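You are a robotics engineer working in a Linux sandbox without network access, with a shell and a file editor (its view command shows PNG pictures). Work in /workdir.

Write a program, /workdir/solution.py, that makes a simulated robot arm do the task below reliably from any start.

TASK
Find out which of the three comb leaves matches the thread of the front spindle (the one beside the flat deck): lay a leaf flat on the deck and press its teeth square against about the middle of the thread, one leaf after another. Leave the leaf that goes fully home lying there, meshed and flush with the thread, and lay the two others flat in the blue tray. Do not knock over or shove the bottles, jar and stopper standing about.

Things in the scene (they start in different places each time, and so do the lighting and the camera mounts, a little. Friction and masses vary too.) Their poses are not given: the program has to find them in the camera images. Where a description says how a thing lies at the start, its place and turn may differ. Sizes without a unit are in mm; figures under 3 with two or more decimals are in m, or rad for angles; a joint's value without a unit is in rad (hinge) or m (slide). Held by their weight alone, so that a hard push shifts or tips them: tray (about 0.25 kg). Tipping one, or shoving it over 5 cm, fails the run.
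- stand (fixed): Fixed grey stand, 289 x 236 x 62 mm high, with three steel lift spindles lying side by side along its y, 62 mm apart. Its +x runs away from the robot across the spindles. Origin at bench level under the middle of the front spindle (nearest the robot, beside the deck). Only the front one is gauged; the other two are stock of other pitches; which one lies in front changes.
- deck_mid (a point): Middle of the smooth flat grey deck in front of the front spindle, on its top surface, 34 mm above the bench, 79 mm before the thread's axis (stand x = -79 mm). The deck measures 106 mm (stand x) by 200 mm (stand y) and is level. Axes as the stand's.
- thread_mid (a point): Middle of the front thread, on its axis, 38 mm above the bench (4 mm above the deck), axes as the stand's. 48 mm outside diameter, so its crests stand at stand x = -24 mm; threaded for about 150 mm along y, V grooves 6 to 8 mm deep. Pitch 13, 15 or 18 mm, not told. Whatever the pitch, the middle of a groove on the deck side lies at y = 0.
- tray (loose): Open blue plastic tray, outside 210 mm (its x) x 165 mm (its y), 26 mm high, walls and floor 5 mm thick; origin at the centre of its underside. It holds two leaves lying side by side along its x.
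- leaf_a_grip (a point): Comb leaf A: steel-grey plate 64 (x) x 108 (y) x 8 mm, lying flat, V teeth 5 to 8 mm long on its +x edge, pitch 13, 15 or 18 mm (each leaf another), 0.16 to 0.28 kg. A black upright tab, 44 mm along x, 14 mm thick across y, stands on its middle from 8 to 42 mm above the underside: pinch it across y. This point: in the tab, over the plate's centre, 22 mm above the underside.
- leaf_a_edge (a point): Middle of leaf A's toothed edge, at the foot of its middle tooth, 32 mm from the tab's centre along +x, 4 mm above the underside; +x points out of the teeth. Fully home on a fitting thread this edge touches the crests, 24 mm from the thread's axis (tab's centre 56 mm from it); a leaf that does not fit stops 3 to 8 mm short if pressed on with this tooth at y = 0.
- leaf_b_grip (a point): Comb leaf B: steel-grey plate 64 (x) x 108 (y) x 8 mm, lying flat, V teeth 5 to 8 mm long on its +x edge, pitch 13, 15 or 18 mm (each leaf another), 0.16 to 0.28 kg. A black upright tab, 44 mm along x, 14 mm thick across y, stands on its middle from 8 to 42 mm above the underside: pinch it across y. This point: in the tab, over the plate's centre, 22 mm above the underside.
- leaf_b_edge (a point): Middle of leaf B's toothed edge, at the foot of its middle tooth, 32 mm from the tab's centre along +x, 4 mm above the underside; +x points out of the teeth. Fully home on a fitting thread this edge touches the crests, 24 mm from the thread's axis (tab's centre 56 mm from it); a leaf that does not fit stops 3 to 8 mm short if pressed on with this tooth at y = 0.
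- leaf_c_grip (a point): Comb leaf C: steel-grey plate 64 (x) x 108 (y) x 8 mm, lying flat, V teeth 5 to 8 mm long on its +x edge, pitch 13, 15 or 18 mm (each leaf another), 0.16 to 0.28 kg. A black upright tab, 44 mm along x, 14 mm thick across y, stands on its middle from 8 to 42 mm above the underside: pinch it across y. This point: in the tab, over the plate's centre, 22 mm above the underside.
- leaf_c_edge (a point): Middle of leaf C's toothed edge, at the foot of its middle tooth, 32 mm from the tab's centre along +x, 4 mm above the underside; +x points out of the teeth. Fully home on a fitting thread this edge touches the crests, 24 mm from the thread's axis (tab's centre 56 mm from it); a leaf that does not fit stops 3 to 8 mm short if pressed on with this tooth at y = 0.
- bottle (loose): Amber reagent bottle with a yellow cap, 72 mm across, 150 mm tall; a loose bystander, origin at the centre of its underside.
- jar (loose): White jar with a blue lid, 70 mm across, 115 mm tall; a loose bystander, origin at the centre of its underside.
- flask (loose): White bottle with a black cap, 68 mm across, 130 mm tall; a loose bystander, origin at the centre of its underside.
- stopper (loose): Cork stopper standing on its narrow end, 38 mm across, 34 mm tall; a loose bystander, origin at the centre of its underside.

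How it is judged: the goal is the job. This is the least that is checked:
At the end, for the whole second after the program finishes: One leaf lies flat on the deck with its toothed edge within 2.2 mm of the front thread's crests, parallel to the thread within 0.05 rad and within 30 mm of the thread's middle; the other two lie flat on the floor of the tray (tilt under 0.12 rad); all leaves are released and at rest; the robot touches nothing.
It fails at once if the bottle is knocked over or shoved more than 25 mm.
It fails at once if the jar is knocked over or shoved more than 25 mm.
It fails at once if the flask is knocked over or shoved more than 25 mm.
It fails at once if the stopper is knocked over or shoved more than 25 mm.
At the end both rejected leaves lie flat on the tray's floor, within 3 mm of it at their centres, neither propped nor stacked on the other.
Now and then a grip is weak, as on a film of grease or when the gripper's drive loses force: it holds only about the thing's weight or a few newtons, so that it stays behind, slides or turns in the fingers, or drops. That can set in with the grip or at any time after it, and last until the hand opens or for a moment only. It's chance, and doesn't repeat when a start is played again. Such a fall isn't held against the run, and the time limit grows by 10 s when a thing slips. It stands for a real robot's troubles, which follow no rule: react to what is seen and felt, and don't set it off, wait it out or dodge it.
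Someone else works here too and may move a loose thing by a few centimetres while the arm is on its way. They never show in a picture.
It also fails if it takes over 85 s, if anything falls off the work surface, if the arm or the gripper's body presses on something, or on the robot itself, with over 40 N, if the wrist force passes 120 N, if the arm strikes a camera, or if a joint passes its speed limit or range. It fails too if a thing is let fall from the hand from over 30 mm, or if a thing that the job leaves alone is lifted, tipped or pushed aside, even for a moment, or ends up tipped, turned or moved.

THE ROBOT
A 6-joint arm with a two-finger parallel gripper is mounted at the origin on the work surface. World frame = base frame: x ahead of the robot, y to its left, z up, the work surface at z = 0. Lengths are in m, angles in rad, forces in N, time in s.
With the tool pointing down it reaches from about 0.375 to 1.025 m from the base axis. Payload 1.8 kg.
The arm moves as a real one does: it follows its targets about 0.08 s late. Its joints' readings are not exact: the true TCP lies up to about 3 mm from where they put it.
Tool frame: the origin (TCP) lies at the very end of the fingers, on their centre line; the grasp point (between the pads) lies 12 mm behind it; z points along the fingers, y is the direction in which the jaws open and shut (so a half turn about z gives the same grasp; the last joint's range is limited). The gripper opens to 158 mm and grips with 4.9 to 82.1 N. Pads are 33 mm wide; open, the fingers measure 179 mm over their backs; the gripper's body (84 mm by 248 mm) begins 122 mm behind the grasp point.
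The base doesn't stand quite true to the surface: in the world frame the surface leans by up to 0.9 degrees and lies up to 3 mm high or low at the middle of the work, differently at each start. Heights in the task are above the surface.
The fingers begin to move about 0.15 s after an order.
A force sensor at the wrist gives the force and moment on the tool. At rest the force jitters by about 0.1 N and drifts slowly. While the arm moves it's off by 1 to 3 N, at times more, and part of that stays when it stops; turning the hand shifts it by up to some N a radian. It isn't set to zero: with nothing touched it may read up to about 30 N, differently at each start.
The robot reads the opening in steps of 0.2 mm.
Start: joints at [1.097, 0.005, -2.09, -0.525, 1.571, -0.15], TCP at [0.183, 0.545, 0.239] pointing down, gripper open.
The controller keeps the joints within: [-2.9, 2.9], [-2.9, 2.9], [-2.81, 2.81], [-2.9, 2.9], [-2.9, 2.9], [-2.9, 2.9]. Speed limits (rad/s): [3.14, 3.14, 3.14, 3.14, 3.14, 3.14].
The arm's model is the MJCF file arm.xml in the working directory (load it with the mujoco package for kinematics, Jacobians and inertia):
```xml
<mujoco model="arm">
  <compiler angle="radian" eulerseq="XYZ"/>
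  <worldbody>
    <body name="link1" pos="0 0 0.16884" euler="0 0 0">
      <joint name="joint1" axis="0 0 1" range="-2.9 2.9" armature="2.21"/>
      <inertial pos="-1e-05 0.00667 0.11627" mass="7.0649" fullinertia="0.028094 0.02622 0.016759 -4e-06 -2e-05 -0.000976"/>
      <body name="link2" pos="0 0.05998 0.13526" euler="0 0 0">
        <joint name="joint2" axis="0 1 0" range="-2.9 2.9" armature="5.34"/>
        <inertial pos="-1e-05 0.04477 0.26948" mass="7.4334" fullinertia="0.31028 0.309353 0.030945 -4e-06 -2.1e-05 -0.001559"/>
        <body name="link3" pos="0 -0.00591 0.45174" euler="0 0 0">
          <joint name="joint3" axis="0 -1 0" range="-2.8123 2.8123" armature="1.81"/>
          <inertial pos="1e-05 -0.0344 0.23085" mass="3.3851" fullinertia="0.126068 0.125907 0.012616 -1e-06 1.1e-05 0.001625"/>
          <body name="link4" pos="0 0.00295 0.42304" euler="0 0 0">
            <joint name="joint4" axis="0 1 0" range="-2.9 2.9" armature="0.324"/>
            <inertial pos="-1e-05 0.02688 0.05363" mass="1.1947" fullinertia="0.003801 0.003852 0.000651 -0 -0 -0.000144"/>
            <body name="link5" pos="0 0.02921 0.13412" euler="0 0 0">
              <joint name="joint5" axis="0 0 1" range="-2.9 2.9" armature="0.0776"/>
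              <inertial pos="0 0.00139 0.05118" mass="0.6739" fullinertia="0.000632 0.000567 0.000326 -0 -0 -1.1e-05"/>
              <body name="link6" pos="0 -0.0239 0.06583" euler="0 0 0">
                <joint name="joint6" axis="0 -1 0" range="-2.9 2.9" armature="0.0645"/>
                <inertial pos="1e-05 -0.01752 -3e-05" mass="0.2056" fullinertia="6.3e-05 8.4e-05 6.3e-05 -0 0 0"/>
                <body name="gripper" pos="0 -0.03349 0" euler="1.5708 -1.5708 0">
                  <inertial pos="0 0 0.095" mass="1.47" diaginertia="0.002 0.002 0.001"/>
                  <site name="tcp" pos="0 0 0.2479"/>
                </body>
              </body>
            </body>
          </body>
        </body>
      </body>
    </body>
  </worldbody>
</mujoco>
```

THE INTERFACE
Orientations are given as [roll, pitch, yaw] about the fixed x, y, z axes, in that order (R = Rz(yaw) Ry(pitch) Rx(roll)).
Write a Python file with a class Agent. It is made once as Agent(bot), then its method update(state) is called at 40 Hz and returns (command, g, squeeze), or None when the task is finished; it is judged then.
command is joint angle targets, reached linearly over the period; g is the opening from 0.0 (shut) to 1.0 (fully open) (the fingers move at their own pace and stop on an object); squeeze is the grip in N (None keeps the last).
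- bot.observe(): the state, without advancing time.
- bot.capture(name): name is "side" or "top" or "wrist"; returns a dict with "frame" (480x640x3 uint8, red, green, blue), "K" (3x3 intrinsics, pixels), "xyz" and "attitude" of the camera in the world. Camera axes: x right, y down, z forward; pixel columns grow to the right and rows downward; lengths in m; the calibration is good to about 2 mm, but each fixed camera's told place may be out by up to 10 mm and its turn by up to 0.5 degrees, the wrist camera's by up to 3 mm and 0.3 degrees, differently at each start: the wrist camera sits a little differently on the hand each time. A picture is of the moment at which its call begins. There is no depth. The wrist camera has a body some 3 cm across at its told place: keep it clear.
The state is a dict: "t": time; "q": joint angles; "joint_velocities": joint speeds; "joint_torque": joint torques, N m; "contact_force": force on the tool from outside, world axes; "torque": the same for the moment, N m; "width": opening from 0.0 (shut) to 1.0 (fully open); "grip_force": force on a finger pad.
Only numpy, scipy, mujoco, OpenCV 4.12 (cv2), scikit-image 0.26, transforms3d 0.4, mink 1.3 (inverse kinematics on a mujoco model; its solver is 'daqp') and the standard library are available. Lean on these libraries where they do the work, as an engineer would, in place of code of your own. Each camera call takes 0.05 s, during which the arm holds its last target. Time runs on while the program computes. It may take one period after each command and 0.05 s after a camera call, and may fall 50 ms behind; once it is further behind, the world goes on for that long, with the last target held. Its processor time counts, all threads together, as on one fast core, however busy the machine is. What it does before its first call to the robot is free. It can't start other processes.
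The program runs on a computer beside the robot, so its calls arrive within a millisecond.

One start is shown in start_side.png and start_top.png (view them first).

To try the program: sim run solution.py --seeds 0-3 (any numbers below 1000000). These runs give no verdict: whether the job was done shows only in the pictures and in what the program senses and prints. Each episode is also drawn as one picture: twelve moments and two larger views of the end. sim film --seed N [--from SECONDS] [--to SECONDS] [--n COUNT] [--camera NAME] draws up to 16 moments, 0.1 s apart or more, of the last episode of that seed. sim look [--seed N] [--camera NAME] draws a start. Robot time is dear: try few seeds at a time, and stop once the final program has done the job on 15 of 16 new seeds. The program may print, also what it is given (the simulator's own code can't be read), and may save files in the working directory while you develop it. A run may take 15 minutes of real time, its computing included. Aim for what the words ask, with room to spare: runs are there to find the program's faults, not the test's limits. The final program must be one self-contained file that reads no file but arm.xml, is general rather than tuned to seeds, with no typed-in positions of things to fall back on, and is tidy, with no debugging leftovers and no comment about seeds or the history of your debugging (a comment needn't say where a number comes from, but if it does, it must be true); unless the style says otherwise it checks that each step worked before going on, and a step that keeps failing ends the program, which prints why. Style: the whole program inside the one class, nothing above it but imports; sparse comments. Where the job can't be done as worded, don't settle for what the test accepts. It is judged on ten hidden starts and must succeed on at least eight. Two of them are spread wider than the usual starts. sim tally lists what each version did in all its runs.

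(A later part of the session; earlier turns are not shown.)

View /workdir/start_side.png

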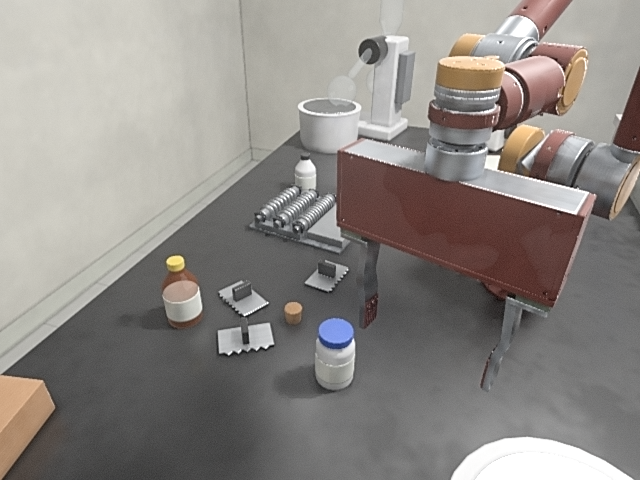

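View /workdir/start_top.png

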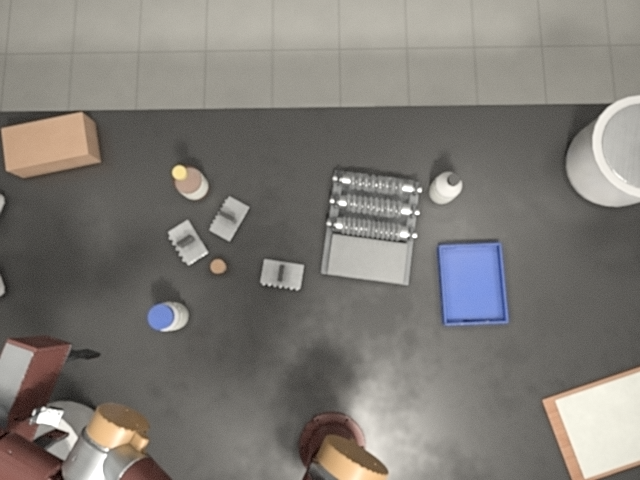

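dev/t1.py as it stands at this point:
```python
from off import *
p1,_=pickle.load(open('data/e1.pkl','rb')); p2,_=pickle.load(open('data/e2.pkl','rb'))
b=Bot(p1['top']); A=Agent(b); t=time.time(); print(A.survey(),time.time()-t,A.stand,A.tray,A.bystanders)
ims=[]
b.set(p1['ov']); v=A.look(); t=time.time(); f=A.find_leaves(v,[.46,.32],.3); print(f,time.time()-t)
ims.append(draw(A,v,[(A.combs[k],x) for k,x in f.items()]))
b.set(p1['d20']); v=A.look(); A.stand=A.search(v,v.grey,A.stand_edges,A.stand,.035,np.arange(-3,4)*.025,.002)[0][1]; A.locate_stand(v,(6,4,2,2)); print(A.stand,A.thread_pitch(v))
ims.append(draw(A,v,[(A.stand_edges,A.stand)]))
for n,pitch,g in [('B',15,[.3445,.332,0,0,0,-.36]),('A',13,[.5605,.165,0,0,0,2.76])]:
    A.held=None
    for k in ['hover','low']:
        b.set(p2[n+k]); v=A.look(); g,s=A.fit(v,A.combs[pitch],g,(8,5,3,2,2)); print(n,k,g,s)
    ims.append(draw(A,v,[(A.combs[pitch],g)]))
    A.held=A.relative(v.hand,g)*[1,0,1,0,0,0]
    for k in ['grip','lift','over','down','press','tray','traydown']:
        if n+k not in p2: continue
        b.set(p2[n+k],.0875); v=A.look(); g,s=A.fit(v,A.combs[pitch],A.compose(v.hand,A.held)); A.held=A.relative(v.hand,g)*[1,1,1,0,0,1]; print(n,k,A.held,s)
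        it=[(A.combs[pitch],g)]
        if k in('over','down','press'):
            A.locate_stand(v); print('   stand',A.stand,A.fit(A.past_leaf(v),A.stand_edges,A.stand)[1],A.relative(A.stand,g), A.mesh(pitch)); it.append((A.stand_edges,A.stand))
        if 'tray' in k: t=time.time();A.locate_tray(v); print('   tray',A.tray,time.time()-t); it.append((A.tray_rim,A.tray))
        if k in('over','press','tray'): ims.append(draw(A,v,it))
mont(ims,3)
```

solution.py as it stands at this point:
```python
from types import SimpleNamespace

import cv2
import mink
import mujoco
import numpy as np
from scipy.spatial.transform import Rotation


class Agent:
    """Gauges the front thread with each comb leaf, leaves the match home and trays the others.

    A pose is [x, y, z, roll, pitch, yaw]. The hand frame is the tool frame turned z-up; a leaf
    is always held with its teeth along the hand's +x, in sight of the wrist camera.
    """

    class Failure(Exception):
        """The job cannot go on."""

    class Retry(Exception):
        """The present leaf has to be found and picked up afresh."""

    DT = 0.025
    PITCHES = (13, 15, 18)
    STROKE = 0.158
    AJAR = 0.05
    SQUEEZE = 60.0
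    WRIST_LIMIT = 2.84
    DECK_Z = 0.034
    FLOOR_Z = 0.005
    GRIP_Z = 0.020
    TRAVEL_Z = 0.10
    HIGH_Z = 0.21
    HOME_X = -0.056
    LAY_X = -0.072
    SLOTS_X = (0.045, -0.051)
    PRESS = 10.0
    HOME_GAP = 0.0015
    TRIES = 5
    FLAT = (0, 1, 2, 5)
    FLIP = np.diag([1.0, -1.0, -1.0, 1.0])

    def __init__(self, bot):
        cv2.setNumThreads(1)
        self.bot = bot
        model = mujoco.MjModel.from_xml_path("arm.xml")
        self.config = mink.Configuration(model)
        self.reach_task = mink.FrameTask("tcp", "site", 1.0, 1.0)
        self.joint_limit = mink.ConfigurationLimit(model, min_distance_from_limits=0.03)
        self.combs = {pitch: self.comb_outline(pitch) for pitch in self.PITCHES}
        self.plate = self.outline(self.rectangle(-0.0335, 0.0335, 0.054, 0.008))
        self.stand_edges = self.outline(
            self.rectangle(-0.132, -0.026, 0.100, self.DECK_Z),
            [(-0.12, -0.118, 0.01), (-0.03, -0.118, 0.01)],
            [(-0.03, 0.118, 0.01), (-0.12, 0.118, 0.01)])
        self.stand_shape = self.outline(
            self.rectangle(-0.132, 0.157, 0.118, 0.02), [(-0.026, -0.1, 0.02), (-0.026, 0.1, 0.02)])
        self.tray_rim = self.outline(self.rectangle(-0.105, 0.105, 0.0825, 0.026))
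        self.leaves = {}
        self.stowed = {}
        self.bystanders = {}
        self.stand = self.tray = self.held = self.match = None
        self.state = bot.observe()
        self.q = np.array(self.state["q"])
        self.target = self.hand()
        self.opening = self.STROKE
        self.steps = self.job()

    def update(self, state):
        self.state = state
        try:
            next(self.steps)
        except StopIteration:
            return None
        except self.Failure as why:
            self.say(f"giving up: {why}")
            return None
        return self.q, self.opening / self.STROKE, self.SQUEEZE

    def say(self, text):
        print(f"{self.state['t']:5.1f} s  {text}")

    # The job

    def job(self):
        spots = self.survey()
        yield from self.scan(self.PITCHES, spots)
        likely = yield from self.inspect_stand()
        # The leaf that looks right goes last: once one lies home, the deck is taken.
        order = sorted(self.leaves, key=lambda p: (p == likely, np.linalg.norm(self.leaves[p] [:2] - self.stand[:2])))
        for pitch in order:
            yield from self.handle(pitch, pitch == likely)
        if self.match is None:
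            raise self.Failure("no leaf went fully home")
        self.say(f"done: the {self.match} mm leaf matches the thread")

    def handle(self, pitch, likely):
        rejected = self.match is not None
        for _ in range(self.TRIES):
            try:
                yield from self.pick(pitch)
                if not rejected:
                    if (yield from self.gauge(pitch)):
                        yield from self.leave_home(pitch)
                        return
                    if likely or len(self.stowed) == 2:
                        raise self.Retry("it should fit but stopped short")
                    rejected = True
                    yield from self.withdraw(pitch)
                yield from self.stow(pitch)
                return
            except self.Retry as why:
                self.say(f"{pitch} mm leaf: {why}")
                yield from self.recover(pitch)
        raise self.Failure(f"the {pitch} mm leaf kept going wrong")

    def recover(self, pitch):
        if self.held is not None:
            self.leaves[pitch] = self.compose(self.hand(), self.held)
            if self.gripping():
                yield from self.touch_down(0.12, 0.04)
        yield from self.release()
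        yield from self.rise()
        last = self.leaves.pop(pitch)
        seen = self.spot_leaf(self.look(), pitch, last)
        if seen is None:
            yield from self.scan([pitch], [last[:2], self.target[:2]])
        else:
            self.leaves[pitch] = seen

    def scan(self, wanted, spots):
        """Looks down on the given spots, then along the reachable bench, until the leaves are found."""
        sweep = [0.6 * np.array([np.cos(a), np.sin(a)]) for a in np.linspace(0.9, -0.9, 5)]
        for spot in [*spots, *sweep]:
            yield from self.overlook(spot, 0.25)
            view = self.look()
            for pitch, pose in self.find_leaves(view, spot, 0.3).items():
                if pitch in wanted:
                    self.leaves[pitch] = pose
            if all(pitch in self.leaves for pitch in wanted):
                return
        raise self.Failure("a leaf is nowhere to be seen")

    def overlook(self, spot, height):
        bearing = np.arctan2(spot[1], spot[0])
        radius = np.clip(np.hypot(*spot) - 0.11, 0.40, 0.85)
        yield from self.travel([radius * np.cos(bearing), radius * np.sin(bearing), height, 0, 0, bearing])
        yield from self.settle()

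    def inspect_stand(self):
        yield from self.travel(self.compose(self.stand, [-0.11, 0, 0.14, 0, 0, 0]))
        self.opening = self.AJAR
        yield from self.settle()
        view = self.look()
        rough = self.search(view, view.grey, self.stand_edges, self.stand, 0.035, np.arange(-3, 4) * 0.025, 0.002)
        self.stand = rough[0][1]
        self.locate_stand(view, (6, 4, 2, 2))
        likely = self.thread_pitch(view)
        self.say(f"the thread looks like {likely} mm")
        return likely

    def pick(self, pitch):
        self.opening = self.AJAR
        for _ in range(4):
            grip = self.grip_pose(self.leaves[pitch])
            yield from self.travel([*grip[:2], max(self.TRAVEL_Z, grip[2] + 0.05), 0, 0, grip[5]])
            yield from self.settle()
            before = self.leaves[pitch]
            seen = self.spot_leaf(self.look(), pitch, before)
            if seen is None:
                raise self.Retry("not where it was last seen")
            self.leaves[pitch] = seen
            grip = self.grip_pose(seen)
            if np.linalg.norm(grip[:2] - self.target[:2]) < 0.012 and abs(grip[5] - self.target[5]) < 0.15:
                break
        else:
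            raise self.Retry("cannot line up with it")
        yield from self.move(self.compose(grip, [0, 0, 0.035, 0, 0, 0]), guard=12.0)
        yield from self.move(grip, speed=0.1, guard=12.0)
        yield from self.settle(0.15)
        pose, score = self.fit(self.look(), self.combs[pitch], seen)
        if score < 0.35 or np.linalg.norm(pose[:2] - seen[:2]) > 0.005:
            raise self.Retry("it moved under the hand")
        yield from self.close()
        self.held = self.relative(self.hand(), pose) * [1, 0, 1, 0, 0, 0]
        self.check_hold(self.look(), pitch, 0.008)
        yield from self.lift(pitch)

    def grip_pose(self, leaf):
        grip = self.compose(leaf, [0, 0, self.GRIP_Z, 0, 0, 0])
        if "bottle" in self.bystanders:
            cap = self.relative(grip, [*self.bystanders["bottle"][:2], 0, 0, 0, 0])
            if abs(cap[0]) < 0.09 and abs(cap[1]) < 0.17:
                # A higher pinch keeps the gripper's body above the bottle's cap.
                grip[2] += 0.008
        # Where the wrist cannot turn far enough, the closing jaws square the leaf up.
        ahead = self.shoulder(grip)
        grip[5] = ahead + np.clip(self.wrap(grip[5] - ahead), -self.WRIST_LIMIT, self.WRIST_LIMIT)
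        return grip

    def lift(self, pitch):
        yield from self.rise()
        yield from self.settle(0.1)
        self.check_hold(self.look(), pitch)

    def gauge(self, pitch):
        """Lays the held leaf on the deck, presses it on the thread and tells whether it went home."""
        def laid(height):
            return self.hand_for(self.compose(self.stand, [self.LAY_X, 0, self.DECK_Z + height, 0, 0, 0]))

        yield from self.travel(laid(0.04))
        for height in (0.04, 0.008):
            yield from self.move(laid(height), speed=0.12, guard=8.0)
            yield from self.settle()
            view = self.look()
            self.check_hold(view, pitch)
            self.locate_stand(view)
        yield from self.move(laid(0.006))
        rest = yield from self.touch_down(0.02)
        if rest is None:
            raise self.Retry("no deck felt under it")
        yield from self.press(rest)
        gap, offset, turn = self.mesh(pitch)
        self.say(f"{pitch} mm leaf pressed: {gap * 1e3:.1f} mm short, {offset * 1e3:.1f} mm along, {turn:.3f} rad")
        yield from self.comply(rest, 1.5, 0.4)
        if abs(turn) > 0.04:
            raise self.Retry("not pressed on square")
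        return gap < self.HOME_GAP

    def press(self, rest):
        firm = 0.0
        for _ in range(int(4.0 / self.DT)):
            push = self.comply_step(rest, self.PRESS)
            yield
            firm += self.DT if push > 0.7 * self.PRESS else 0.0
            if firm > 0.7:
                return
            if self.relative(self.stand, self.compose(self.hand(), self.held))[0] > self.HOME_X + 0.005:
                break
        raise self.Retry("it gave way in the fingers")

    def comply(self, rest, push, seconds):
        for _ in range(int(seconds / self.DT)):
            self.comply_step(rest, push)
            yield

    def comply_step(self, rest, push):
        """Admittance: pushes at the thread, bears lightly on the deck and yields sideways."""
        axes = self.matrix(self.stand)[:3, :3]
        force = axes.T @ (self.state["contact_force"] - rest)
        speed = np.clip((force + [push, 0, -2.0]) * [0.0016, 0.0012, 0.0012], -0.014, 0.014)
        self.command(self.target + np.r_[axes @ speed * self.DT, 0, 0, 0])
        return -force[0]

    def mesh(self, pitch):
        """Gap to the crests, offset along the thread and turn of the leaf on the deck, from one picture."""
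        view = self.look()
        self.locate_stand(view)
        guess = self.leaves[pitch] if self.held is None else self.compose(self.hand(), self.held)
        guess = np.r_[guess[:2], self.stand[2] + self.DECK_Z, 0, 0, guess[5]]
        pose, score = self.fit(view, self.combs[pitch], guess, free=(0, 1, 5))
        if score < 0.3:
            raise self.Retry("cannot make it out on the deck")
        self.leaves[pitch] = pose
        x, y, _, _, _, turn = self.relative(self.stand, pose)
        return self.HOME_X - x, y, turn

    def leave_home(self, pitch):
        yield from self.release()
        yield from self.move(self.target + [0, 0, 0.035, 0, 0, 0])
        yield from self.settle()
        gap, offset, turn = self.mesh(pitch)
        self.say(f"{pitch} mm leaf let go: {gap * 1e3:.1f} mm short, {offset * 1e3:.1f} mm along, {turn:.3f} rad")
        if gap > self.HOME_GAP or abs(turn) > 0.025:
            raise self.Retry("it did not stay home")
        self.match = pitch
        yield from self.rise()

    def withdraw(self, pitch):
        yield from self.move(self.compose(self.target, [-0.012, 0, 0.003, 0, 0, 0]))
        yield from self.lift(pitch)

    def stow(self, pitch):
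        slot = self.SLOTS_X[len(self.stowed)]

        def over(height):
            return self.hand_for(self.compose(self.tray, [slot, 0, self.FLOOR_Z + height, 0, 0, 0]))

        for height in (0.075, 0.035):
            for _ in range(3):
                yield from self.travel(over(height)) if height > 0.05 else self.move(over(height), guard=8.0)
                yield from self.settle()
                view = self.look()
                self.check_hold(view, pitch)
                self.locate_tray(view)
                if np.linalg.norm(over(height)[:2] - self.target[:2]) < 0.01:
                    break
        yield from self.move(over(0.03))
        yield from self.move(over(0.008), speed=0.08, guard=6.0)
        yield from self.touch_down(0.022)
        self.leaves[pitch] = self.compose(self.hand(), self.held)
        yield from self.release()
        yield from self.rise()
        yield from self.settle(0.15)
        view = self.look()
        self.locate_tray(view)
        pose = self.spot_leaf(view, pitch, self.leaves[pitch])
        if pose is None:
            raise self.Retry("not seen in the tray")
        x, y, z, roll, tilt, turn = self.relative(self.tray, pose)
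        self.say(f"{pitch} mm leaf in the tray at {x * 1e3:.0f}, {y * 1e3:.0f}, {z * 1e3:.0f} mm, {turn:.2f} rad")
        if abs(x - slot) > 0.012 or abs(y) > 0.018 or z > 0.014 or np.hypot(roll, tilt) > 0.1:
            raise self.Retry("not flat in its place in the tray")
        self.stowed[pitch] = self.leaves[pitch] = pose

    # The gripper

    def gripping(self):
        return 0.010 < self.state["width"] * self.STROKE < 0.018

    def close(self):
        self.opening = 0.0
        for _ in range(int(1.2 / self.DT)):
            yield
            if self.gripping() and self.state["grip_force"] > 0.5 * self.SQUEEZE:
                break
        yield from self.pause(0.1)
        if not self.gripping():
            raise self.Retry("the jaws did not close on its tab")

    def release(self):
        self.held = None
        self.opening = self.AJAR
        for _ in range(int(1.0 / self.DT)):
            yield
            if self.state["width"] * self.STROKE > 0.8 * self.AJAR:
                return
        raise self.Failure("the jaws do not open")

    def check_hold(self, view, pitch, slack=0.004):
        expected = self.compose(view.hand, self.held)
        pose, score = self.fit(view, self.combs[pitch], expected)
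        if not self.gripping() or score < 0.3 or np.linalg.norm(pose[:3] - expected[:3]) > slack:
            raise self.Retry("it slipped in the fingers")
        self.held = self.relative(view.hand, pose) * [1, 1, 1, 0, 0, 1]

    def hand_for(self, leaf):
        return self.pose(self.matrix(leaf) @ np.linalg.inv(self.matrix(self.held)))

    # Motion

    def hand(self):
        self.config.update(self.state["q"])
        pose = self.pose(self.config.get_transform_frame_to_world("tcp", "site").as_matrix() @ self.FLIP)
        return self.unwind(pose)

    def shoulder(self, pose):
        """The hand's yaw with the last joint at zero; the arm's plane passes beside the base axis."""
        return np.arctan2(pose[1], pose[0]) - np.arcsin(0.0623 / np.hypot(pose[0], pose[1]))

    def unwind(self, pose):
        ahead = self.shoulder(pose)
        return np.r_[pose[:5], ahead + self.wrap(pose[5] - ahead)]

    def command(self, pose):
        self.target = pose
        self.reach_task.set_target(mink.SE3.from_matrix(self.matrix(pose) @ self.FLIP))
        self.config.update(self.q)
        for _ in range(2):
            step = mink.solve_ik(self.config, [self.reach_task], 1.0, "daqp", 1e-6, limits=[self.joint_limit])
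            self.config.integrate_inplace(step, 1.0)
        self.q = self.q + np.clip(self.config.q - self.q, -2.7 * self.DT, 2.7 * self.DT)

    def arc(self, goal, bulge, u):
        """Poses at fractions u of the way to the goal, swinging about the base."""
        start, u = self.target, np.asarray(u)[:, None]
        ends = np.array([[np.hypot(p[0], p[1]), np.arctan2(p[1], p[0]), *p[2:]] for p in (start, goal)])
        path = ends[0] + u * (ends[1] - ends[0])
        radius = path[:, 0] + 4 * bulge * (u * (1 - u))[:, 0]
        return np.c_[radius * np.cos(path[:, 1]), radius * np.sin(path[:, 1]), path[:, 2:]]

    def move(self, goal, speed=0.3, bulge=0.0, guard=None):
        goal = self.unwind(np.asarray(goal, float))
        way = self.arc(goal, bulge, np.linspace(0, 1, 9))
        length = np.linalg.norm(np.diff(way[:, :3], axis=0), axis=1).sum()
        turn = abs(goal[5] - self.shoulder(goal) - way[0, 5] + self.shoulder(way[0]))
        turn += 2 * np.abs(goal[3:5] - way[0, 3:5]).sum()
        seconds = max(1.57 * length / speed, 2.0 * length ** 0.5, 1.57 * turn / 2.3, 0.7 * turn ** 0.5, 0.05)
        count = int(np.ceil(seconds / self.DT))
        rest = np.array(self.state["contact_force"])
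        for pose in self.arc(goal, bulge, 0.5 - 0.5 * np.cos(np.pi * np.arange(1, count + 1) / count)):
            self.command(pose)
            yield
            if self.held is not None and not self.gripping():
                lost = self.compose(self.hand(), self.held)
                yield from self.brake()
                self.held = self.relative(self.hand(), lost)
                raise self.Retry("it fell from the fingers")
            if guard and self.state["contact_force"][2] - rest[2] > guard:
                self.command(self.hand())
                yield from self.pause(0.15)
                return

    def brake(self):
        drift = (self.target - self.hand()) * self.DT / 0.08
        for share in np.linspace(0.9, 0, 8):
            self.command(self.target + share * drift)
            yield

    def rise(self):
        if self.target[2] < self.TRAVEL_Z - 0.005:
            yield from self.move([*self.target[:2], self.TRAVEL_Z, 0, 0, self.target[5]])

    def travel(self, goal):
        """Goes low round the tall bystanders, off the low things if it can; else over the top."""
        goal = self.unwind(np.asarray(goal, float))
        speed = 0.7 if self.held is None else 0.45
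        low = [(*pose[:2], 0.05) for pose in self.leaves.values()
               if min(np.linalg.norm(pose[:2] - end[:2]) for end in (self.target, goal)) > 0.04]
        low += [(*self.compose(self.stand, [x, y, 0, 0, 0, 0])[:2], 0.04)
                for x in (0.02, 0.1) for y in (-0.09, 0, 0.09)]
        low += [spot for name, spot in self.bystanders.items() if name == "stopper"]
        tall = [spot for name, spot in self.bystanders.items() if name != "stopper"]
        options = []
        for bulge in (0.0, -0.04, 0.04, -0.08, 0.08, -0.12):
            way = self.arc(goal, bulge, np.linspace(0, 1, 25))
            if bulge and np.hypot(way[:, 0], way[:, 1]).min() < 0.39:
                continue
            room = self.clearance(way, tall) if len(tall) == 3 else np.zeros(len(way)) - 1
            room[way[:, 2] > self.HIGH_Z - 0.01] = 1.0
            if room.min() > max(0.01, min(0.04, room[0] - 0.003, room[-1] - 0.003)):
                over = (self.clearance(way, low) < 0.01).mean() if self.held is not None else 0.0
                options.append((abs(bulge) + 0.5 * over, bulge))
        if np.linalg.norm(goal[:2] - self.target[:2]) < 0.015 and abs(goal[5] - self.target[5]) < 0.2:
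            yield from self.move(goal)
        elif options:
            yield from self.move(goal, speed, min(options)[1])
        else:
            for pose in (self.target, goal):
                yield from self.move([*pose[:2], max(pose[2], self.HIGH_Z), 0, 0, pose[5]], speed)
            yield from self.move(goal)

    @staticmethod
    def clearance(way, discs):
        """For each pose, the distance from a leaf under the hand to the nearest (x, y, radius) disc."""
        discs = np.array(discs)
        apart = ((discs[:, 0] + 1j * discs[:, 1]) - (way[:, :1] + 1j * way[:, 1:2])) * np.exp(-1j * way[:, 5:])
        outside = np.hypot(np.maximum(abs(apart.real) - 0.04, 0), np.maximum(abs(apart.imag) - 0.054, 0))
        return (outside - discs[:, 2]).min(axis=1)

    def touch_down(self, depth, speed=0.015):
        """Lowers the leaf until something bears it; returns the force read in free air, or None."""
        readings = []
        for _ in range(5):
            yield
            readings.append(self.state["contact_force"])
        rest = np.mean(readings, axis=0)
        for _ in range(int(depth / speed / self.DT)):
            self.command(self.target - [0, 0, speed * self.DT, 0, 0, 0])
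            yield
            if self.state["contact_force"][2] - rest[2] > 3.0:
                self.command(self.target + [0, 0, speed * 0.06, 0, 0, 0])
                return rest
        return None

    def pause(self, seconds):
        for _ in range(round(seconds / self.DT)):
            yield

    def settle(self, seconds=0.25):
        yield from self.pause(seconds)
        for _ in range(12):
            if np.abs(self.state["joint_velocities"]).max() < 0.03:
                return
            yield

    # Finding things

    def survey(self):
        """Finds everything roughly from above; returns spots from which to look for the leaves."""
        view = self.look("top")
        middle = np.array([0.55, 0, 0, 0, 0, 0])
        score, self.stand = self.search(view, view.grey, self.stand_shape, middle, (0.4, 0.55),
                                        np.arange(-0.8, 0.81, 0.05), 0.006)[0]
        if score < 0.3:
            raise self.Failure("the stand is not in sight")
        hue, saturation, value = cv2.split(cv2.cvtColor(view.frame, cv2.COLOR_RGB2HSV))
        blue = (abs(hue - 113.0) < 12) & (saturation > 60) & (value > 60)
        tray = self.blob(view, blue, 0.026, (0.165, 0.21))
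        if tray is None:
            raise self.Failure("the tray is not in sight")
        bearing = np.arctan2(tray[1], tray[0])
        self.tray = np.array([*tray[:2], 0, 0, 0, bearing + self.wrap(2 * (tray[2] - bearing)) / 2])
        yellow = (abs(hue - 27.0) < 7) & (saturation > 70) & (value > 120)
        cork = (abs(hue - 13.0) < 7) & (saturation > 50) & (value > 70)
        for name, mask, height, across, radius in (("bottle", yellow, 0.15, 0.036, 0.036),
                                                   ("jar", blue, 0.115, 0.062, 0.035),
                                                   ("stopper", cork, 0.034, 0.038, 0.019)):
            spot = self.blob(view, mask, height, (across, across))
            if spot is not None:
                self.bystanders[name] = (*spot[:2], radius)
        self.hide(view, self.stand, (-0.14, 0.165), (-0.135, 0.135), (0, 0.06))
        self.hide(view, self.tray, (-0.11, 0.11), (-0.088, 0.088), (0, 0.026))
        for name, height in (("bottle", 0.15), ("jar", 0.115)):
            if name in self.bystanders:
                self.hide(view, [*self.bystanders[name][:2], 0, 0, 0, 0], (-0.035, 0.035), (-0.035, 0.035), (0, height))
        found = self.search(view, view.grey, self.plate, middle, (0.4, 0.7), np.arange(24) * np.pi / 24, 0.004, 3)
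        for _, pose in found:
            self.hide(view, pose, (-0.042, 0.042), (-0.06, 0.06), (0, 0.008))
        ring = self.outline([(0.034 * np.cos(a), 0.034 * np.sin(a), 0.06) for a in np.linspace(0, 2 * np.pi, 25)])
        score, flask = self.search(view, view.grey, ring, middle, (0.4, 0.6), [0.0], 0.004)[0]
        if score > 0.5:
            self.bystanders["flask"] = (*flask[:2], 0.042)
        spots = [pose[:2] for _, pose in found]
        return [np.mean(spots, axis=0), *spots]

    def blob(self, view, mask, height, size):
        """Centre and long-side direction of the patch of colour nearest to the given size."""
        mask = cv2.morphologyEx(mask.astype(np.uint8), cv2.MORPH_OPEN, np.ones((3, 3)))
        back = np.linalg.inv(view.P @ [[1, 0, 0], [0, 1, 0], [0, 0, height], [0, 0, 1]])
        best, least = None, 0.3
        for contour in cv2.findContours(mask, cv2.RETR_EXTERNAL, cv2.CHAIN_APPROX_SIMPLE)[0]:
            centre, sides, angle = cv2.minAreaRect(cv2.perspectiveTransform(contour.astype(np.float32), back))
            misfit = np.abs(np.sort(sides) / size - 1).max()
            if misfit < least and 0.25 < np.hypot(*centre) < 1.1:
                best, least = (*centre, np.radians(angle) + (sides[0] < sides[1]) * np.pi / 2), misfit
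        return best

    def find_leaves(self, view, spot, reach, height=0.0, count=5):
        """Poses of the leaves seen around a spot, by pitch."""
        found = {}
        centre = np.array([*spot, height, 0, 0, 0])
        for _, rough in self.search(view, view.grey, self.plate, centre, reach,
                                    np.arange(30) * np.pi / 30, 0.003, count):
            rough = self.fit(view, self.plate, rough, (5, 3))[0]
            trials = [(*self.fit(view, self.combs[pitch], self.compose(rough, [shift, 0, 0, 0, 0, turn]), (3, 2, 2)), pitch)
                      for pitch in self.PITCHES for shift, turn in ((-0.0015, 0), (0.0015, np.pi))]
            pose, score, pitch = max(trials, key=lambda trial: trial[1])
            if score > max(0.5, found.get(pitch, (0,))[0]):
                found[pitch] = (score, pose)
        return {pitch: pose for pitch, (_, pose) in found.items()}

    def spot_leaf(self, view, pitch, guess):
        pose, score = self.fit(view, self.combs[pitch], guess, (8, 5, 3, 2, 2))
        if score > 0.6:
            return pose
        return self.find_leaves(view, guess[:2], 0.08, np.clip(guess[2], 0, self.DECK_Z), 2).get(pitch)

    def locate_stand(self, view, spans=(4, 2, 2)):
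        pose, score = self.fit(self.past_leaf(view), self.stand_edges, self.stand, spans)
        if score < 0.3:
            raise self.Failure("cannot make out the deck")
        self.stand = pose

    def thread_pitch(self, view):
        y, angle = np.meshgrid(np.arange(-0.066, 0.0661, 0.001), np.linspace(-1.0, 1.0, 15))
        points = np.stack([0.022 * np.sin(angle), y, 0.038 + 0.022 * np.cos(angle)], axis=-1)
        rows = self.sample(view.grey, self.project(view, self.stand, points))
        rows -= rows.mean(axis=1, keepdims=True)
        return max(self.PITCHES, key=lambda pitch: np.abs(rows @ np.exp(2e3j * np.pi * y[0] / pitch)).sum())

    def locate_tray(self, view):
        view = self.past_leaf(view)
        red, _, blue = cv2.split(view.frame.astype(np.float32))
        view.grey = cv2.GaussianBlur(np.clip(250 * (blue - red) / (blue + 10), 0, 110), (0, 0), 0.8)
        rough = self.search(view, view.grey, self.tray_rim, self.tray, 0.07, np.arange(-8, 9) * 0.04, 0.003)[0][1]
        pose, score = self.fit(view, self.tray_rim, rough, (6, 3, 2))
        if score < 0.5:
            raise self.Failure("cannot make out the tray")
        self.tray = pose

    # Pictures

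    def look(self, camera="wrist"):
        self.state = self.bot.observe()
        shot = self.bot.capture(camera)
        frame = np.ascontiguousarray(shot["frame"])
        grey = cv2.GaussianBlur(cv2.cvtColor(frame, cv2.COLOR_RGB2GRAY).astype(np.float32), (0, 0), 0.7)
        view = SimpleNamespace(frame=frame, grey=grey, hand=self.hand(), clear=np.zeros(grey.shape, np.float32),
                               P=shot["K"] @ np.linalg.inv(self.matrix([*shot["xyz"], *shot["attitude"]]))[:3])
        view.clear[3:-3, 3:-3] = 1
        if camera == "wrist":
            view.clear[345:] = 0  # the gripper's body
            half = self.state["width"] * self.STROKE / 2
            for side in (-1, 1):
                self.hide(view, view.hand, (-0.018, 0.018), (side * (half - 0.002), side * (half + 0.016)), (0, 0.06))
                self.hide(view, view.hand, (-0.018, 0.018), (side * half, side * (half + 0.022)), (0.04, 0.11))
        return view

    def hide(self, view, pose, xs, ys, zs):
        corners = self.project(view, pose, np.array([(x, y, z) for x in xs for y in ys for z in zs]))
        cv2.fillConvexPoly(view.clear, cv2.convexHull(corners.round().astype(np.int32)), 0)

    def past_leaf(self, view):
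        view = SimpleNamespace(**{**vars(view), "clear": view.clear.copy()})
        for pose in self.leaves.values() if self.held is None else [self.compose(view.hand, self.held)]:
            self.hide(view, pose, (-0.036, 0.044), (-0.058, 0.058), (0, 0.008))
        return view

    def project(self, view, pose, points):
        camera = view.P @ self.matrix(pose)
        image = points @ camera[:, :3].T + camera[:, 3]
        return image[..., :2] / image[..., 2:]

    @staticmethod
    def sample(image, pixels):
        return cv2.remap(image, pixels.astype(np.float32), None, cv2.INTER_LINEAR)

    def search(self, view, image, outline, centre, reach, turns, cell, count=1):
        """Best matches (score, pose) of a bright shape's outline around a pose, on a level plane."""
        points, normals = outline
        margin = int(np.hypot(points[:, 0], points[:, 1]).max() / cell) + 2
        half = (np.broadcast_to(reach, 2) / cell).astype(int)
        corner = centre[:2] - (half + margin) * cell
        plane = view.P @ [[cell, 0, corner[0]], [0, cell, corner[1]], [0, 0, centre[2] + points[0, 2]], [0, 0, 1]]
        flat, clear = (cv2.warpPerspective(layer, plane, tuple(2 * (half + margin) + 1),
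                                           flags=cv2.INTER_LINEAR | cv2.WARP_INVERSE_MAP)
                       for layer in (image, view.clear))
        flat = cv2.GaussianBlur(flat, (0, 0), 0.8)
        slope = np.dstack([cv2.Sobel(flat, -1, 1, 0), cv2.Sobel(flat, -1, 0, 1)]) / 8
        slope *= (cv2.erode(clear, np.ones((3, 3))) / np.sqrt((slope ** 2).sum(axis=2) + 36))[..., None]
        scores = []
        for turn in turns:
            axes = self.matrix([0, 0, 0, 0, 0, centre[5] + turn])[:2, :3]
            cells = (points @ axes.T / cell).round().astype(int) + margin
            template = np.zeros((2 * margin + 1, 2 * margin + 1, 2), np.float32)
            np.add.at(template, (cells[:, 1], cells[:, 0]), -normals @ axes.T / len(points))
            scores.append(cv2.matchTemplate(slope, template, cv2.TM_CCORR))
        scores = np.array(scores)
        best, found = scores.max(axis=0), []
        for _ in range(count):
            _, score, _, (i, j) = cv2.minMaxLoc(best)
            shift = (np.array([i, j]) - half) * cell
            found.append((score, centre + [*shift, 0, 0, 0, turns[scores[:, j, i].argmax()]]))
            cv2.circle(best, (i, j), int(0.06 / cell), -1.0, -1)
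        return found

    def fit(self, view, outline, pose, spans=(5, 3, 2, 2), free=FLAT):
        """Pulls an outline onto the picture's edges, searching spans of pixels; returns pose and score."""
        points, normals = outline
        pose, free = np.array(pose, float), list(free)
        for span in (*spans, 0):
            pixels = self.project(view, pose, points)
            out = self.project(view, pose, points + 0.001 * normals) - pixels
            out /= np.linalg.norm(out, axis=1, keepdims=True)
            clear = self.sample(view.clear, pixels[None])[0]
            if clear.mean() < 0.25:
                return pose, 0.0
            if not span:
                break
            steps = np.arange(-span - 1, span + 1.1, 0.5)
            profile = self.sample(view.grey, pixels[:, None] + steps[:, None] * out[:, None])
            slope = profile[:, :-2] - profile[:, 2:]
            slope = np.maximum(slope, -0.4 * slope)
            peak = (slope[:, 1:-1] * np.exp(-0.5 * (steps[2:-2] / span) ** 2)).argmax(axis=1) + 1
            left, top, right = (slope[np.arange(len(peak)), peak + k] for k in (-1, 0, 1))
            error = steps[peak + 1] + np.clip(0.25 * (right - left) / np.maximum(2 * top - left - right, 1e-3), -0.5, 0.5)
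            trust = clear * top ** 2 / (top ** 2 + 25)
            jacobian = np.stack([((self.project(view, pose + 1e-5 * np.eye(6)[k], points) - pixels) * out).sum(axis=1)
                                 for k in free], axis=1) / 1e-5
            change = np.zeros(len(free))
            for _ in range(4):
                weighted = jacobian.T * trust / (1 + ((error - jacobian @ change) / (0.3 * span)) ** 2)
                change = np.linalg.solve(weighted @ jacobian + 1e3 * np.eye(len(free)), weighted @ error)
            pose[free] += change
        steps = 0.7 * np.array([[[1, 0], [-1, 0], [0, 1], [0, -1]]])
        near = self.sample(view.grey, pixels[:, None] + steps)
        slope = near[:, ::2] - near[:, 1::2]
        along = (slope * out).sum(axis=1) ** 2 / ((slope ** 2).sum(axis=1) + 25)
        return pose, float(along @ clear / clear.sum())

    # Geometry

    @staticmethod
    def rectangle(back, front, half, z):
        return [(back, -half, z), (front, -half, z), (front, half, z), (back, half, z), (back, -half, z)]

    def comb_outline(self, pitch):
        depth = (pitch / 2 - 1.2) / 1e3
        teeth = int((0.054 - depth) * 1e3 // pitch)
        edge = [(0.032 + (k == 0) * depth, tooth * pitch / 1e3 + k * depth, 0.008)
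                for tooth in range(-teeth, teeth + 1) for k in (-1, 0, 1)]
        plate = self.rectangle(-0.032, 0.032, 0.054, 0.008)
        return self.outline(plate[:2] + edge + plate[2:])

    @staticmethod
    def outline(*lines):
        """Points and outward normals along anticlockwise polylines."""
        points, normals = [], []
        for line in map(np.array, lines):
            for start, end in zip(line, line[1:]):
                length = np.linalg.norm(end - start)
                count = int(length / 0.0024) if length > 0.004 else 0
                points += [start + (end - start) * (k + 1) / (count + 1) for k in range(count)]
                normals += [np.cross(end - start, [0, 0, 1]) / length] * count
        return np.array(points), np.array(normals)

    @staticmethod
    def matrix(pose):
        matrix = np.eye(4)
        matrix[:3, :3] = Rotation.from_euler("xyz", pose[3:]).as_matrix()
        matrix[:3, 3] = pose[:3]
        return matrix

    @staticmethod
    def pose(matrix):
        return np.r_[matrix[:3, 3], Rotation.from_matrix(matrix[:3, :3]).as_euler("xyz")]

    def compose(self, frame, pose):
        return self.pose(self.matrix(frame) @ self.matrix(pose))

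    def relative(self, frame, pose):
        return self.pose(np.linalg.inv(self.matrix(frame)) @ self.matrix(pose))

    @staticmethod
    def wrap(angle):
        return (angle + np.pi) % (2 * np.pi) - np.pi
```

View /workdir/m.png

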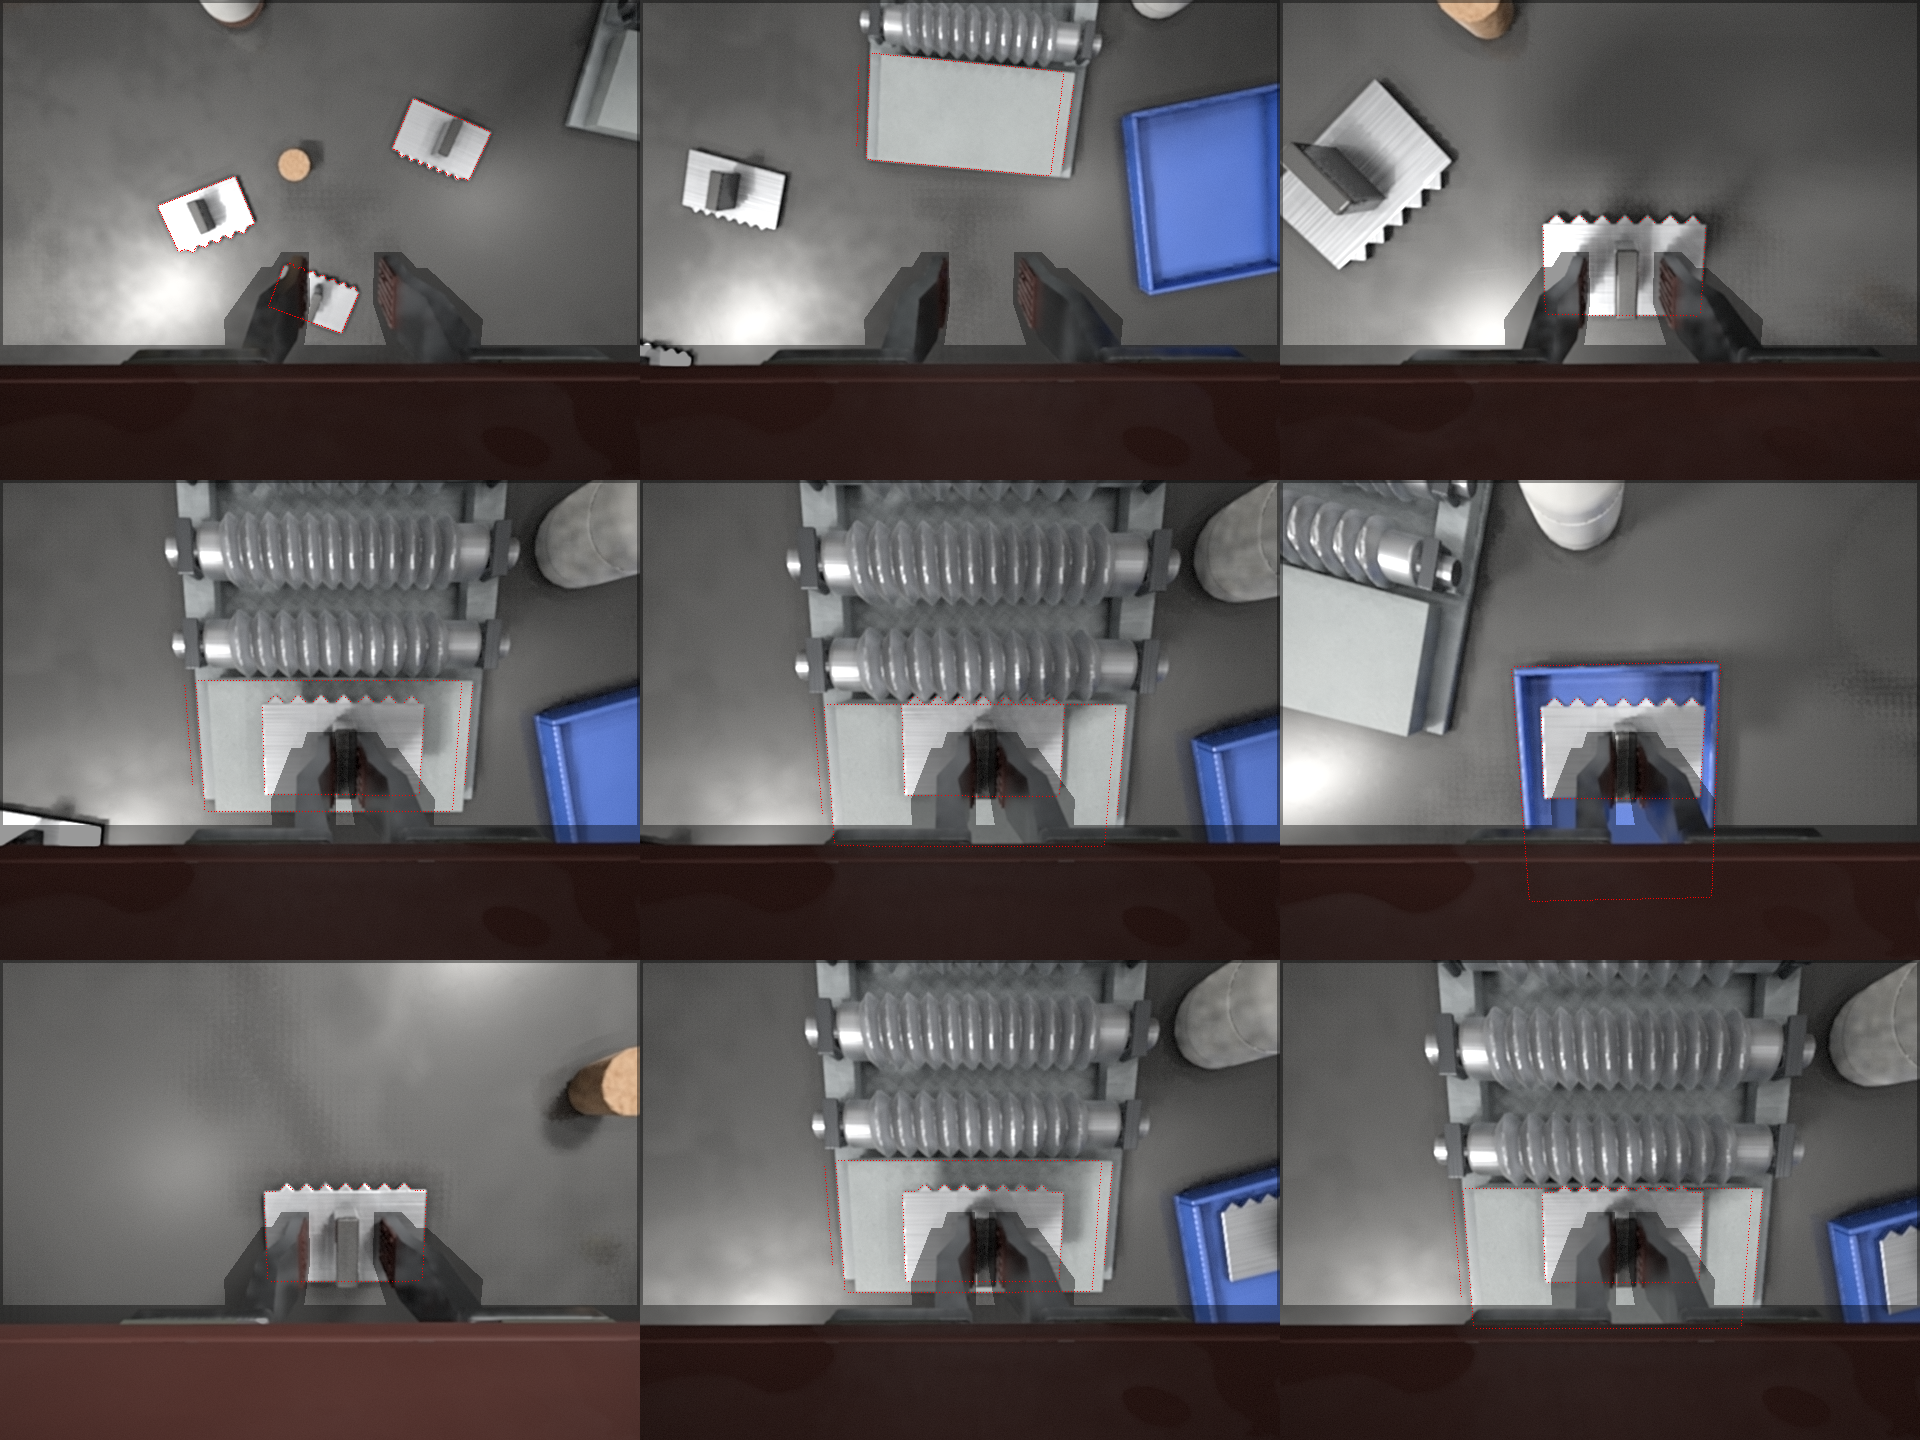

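```bash
cd /workdir; python - <<'E'
import re
s=open('solution.py').read()
s=s.replace('''        self.stand = rough[0][1]
        self.locate_stand(view, (6, 4, 2, 2))
''','''        # The deck's sides and the base's run close together, so try several offsets along the thread.
        trials = [self.fit(view, self.stand_edges, self.compose(rough[0][1], [0, y, 0, 0, 0, 0]), (4, 3, 2, 2))
                  for y in np.arange(-3, 4) * 0.005]
        self.stand = max(trials, key=lambda trial: trial[1])[0]
        self.locate_stand(view)
''')
s=s.replace('''            change = np.zeros(len(free))
''','''            # One more unknown: glare swells a bright shape evenly all round.
            jacobian = np.c_[jacobian, np.ones(len(points))]
            change = np.zeros(len(free) + 1)
''').replace('''1e3 * np.eye(len(free)), weighted @ error)
            pose[free] += change
''','''np.diag([1e3] * len(free) + [0.3]), weighted @ error)
            pose[free] += change[:-1]
''')
open('solution.py','w').write(s)
t=open('dev/t1.py').read()
t=t.replace("A.locate_stand(v,(6,4,2,2));","tr=[A.fit(v,A.stand_edges,A.compose(A.stand,[0,y,0,0,0,0]),(4,3,2,2)) for y in np.arange(-3,4)*.005]; print(*tr,sep='\\n'); A.stand=max(tr,key=lambda t:t[1])[0];").replace("A.mesh(pitch)","np.array(A.mesh(pitch))")
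open('dev/t1.py','w').write(t)
E
python dev/t1.py
```

```text
[array([0.4687, 0.3267]), array([0.57 , 0.168]), array([0.358, 0.336]), array([0.478, 0.476])] 0.31165266036987305 [ 0.694 -0.138  0.     0.     0.    -0.2  ] [ 0.505  -0.3789  0.      0.      0.      0.0865] {'bottle': (0.7395230531692505, 0.4178920388221741, 0.036), 'jar': (0.2055281698703766, 0.33497118949890137, 0.035), 'stopper': (0.540183961391449, 0.35182785987854004, 0.019), 'flask': (np.float64(0.7180000000000001), np.float64(-0.324), 0.042)}
{13: array([ 0.5611,  0.1641, -0.0011,  0.    ,  0.    ,  2.7634]), 18: array([ 0.4666,  0.4671,  0.0138,  0.    ,  0.    , -2.786 ]), 15: array([ 0.3471,  0.3294,  0.0032,  0.    ,  0.    , -0.3717])} 0.2175734043121338
(array([ 0.6872, -0.1343, -0.0036,  0.    ,  0.    , -0.1896]), 0.935080063127632)
(array([ 0.6872, -0.1343, -0.0039,  0.    ,  0.    , -0.1895]), 0.9306717064996464)
(array([ 0.6872, -0.1343, -0.0036,  0.    ,  0.    , -0.1896]), 0.934932996891503)
(array([ 0.6895, -0.123 , -0.0046,  0.    ,  0.    , -0.1896]), 0.7256692890043841)
(array([ 0.6895, -0.123 , -0.0044,  0.    ,  0.    , -0.1895]), 0.7273374928159458)
(array([ 0.6925, -0.1212, -0.0201,  0.    ,  0.    , -0.1908]), 0.09989336306340142)
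(array([ 0.6922, -0.1115, -0.0076,  0.    ,  0.    , -0.1895]), 0.45860450995938856)
[ 0.6872 -0.1343 -0.0036  0.      0.     -0.1896] 15
B hover [ 0.3481  0.3294  0.0054  0.      0.     -0.3702] 0.9403641654887451
B low [ 0.3479  0.3294  0.0051  0.      0.     -0.37  ] 0.9204944011909746
B grip [ 0.004  -0.001  -0.0131  0.      0.     -0.0036] 0.9463582012432357
B lift [ 0.004  -0.001  -0.013  -0.     -0.     -0.0041] 0.9441023828749444
B over [ 0.0037 -0.001  -0.0139  0.     -0.     -0.0059] 0.9003638554808893
   stand [ 0.6863 -0.1341 -0.0004  0.      0.     -0.1864] 0.8300099999503877 [-0.0708 -0.0011  0.0614  0.0001  0.0003 -0.0063] [ 0.0199  0.0022 -0.0889]
B down [ 0.0038 -0.001  -0.0134  0.      0.     -0.0038] 0.9288870986085704
   stand [ 0.6875 -0.1346  0.0019  0.      0.     -0.1881] 0.787164917162449 [-0.0693 -0.0014  0.0326  0.0005 -0.0058 -0.003 ] [ 0.0128 -0.0014 -0.0037]
B press [ 0.0041 -0.0009 -0.011   0.      0.     -0.0028] 0.8184883711233273
   stand [ 0.6878 -0.1346  0.0025  0.      0.     -0.1871] 0.6417092742844239 [-0.0576 -0.0014  0.0343  0.0034 -0.0044 -0.0017] [ 0.0018 -0.0013 -0.0007]
B tray [ 0.002  -0.0007 -0.0112  0.      0.     -0.0035] 0.942392331704247
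   tray [ 0.501  -0.3817 -0.0043  0.      0.      0.0956] 0.05341291427612305
B traydown [ 0.0023 -0.0008 -0.0112  0.      0.     -0.0023] 0.9547331107600019
   tray [ 0.5015 -0.382  -0.0025  0.      0.      0.0938] 0.05220532417297363
A hover [0.5622 0.1671 0.0036 0.     0.     2.7638] 0.9431356203048937
A low [0.5628 0.1673 0.0027 0.     0.     2.764 ] 0.872669142755474
A grip [-0.0013 -0.0013 -0.0143 -0.      0.     -0.0023] 0.9333814915989442
A lift [-0.0014 -0.0013 -0.0147  0.     -0.     -0.0044] 0.9017304964947553
A over [-0.0015 -0.0011 -0.0139  0.     -0.     -0.0012] 0.9048780086018011
   stand [ 0.6864 -0.1342 -0.0007  0.      0.     -0.1866] 0.8273534694861293 [-0.0758 -0.0013  0.0618 -0.0003 -0.0001 -0.0012] [ 0.0267  0.0022 -0.0441]
A down [-0.0014 -0.001  -0.0138  0.      0.     -0.0012] 0.9317938323936384
   stand [ 0.6873 -0.1345  0.0019  0.      0.     -0.187 ] 0.7912814963627437 [-0.0744 -0.0012  0.034   0.0005 -0.0055 -0.0009] [ 0.0185 -0.0012 -0.0016]
A press [-0.0019 -0.0009 -0.0138 -0.     -0.     -0.0012] 0.9050582170212739
   stand [ 0.6877 -0.1346  0.0025  0.      0.     -0.1882] 0.7250581745181157 [-0.0607 -0.003   0.0328  0.0005 -0.0031 -0.0008] [ 0.0042 -0.0029 -0.0002]
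```

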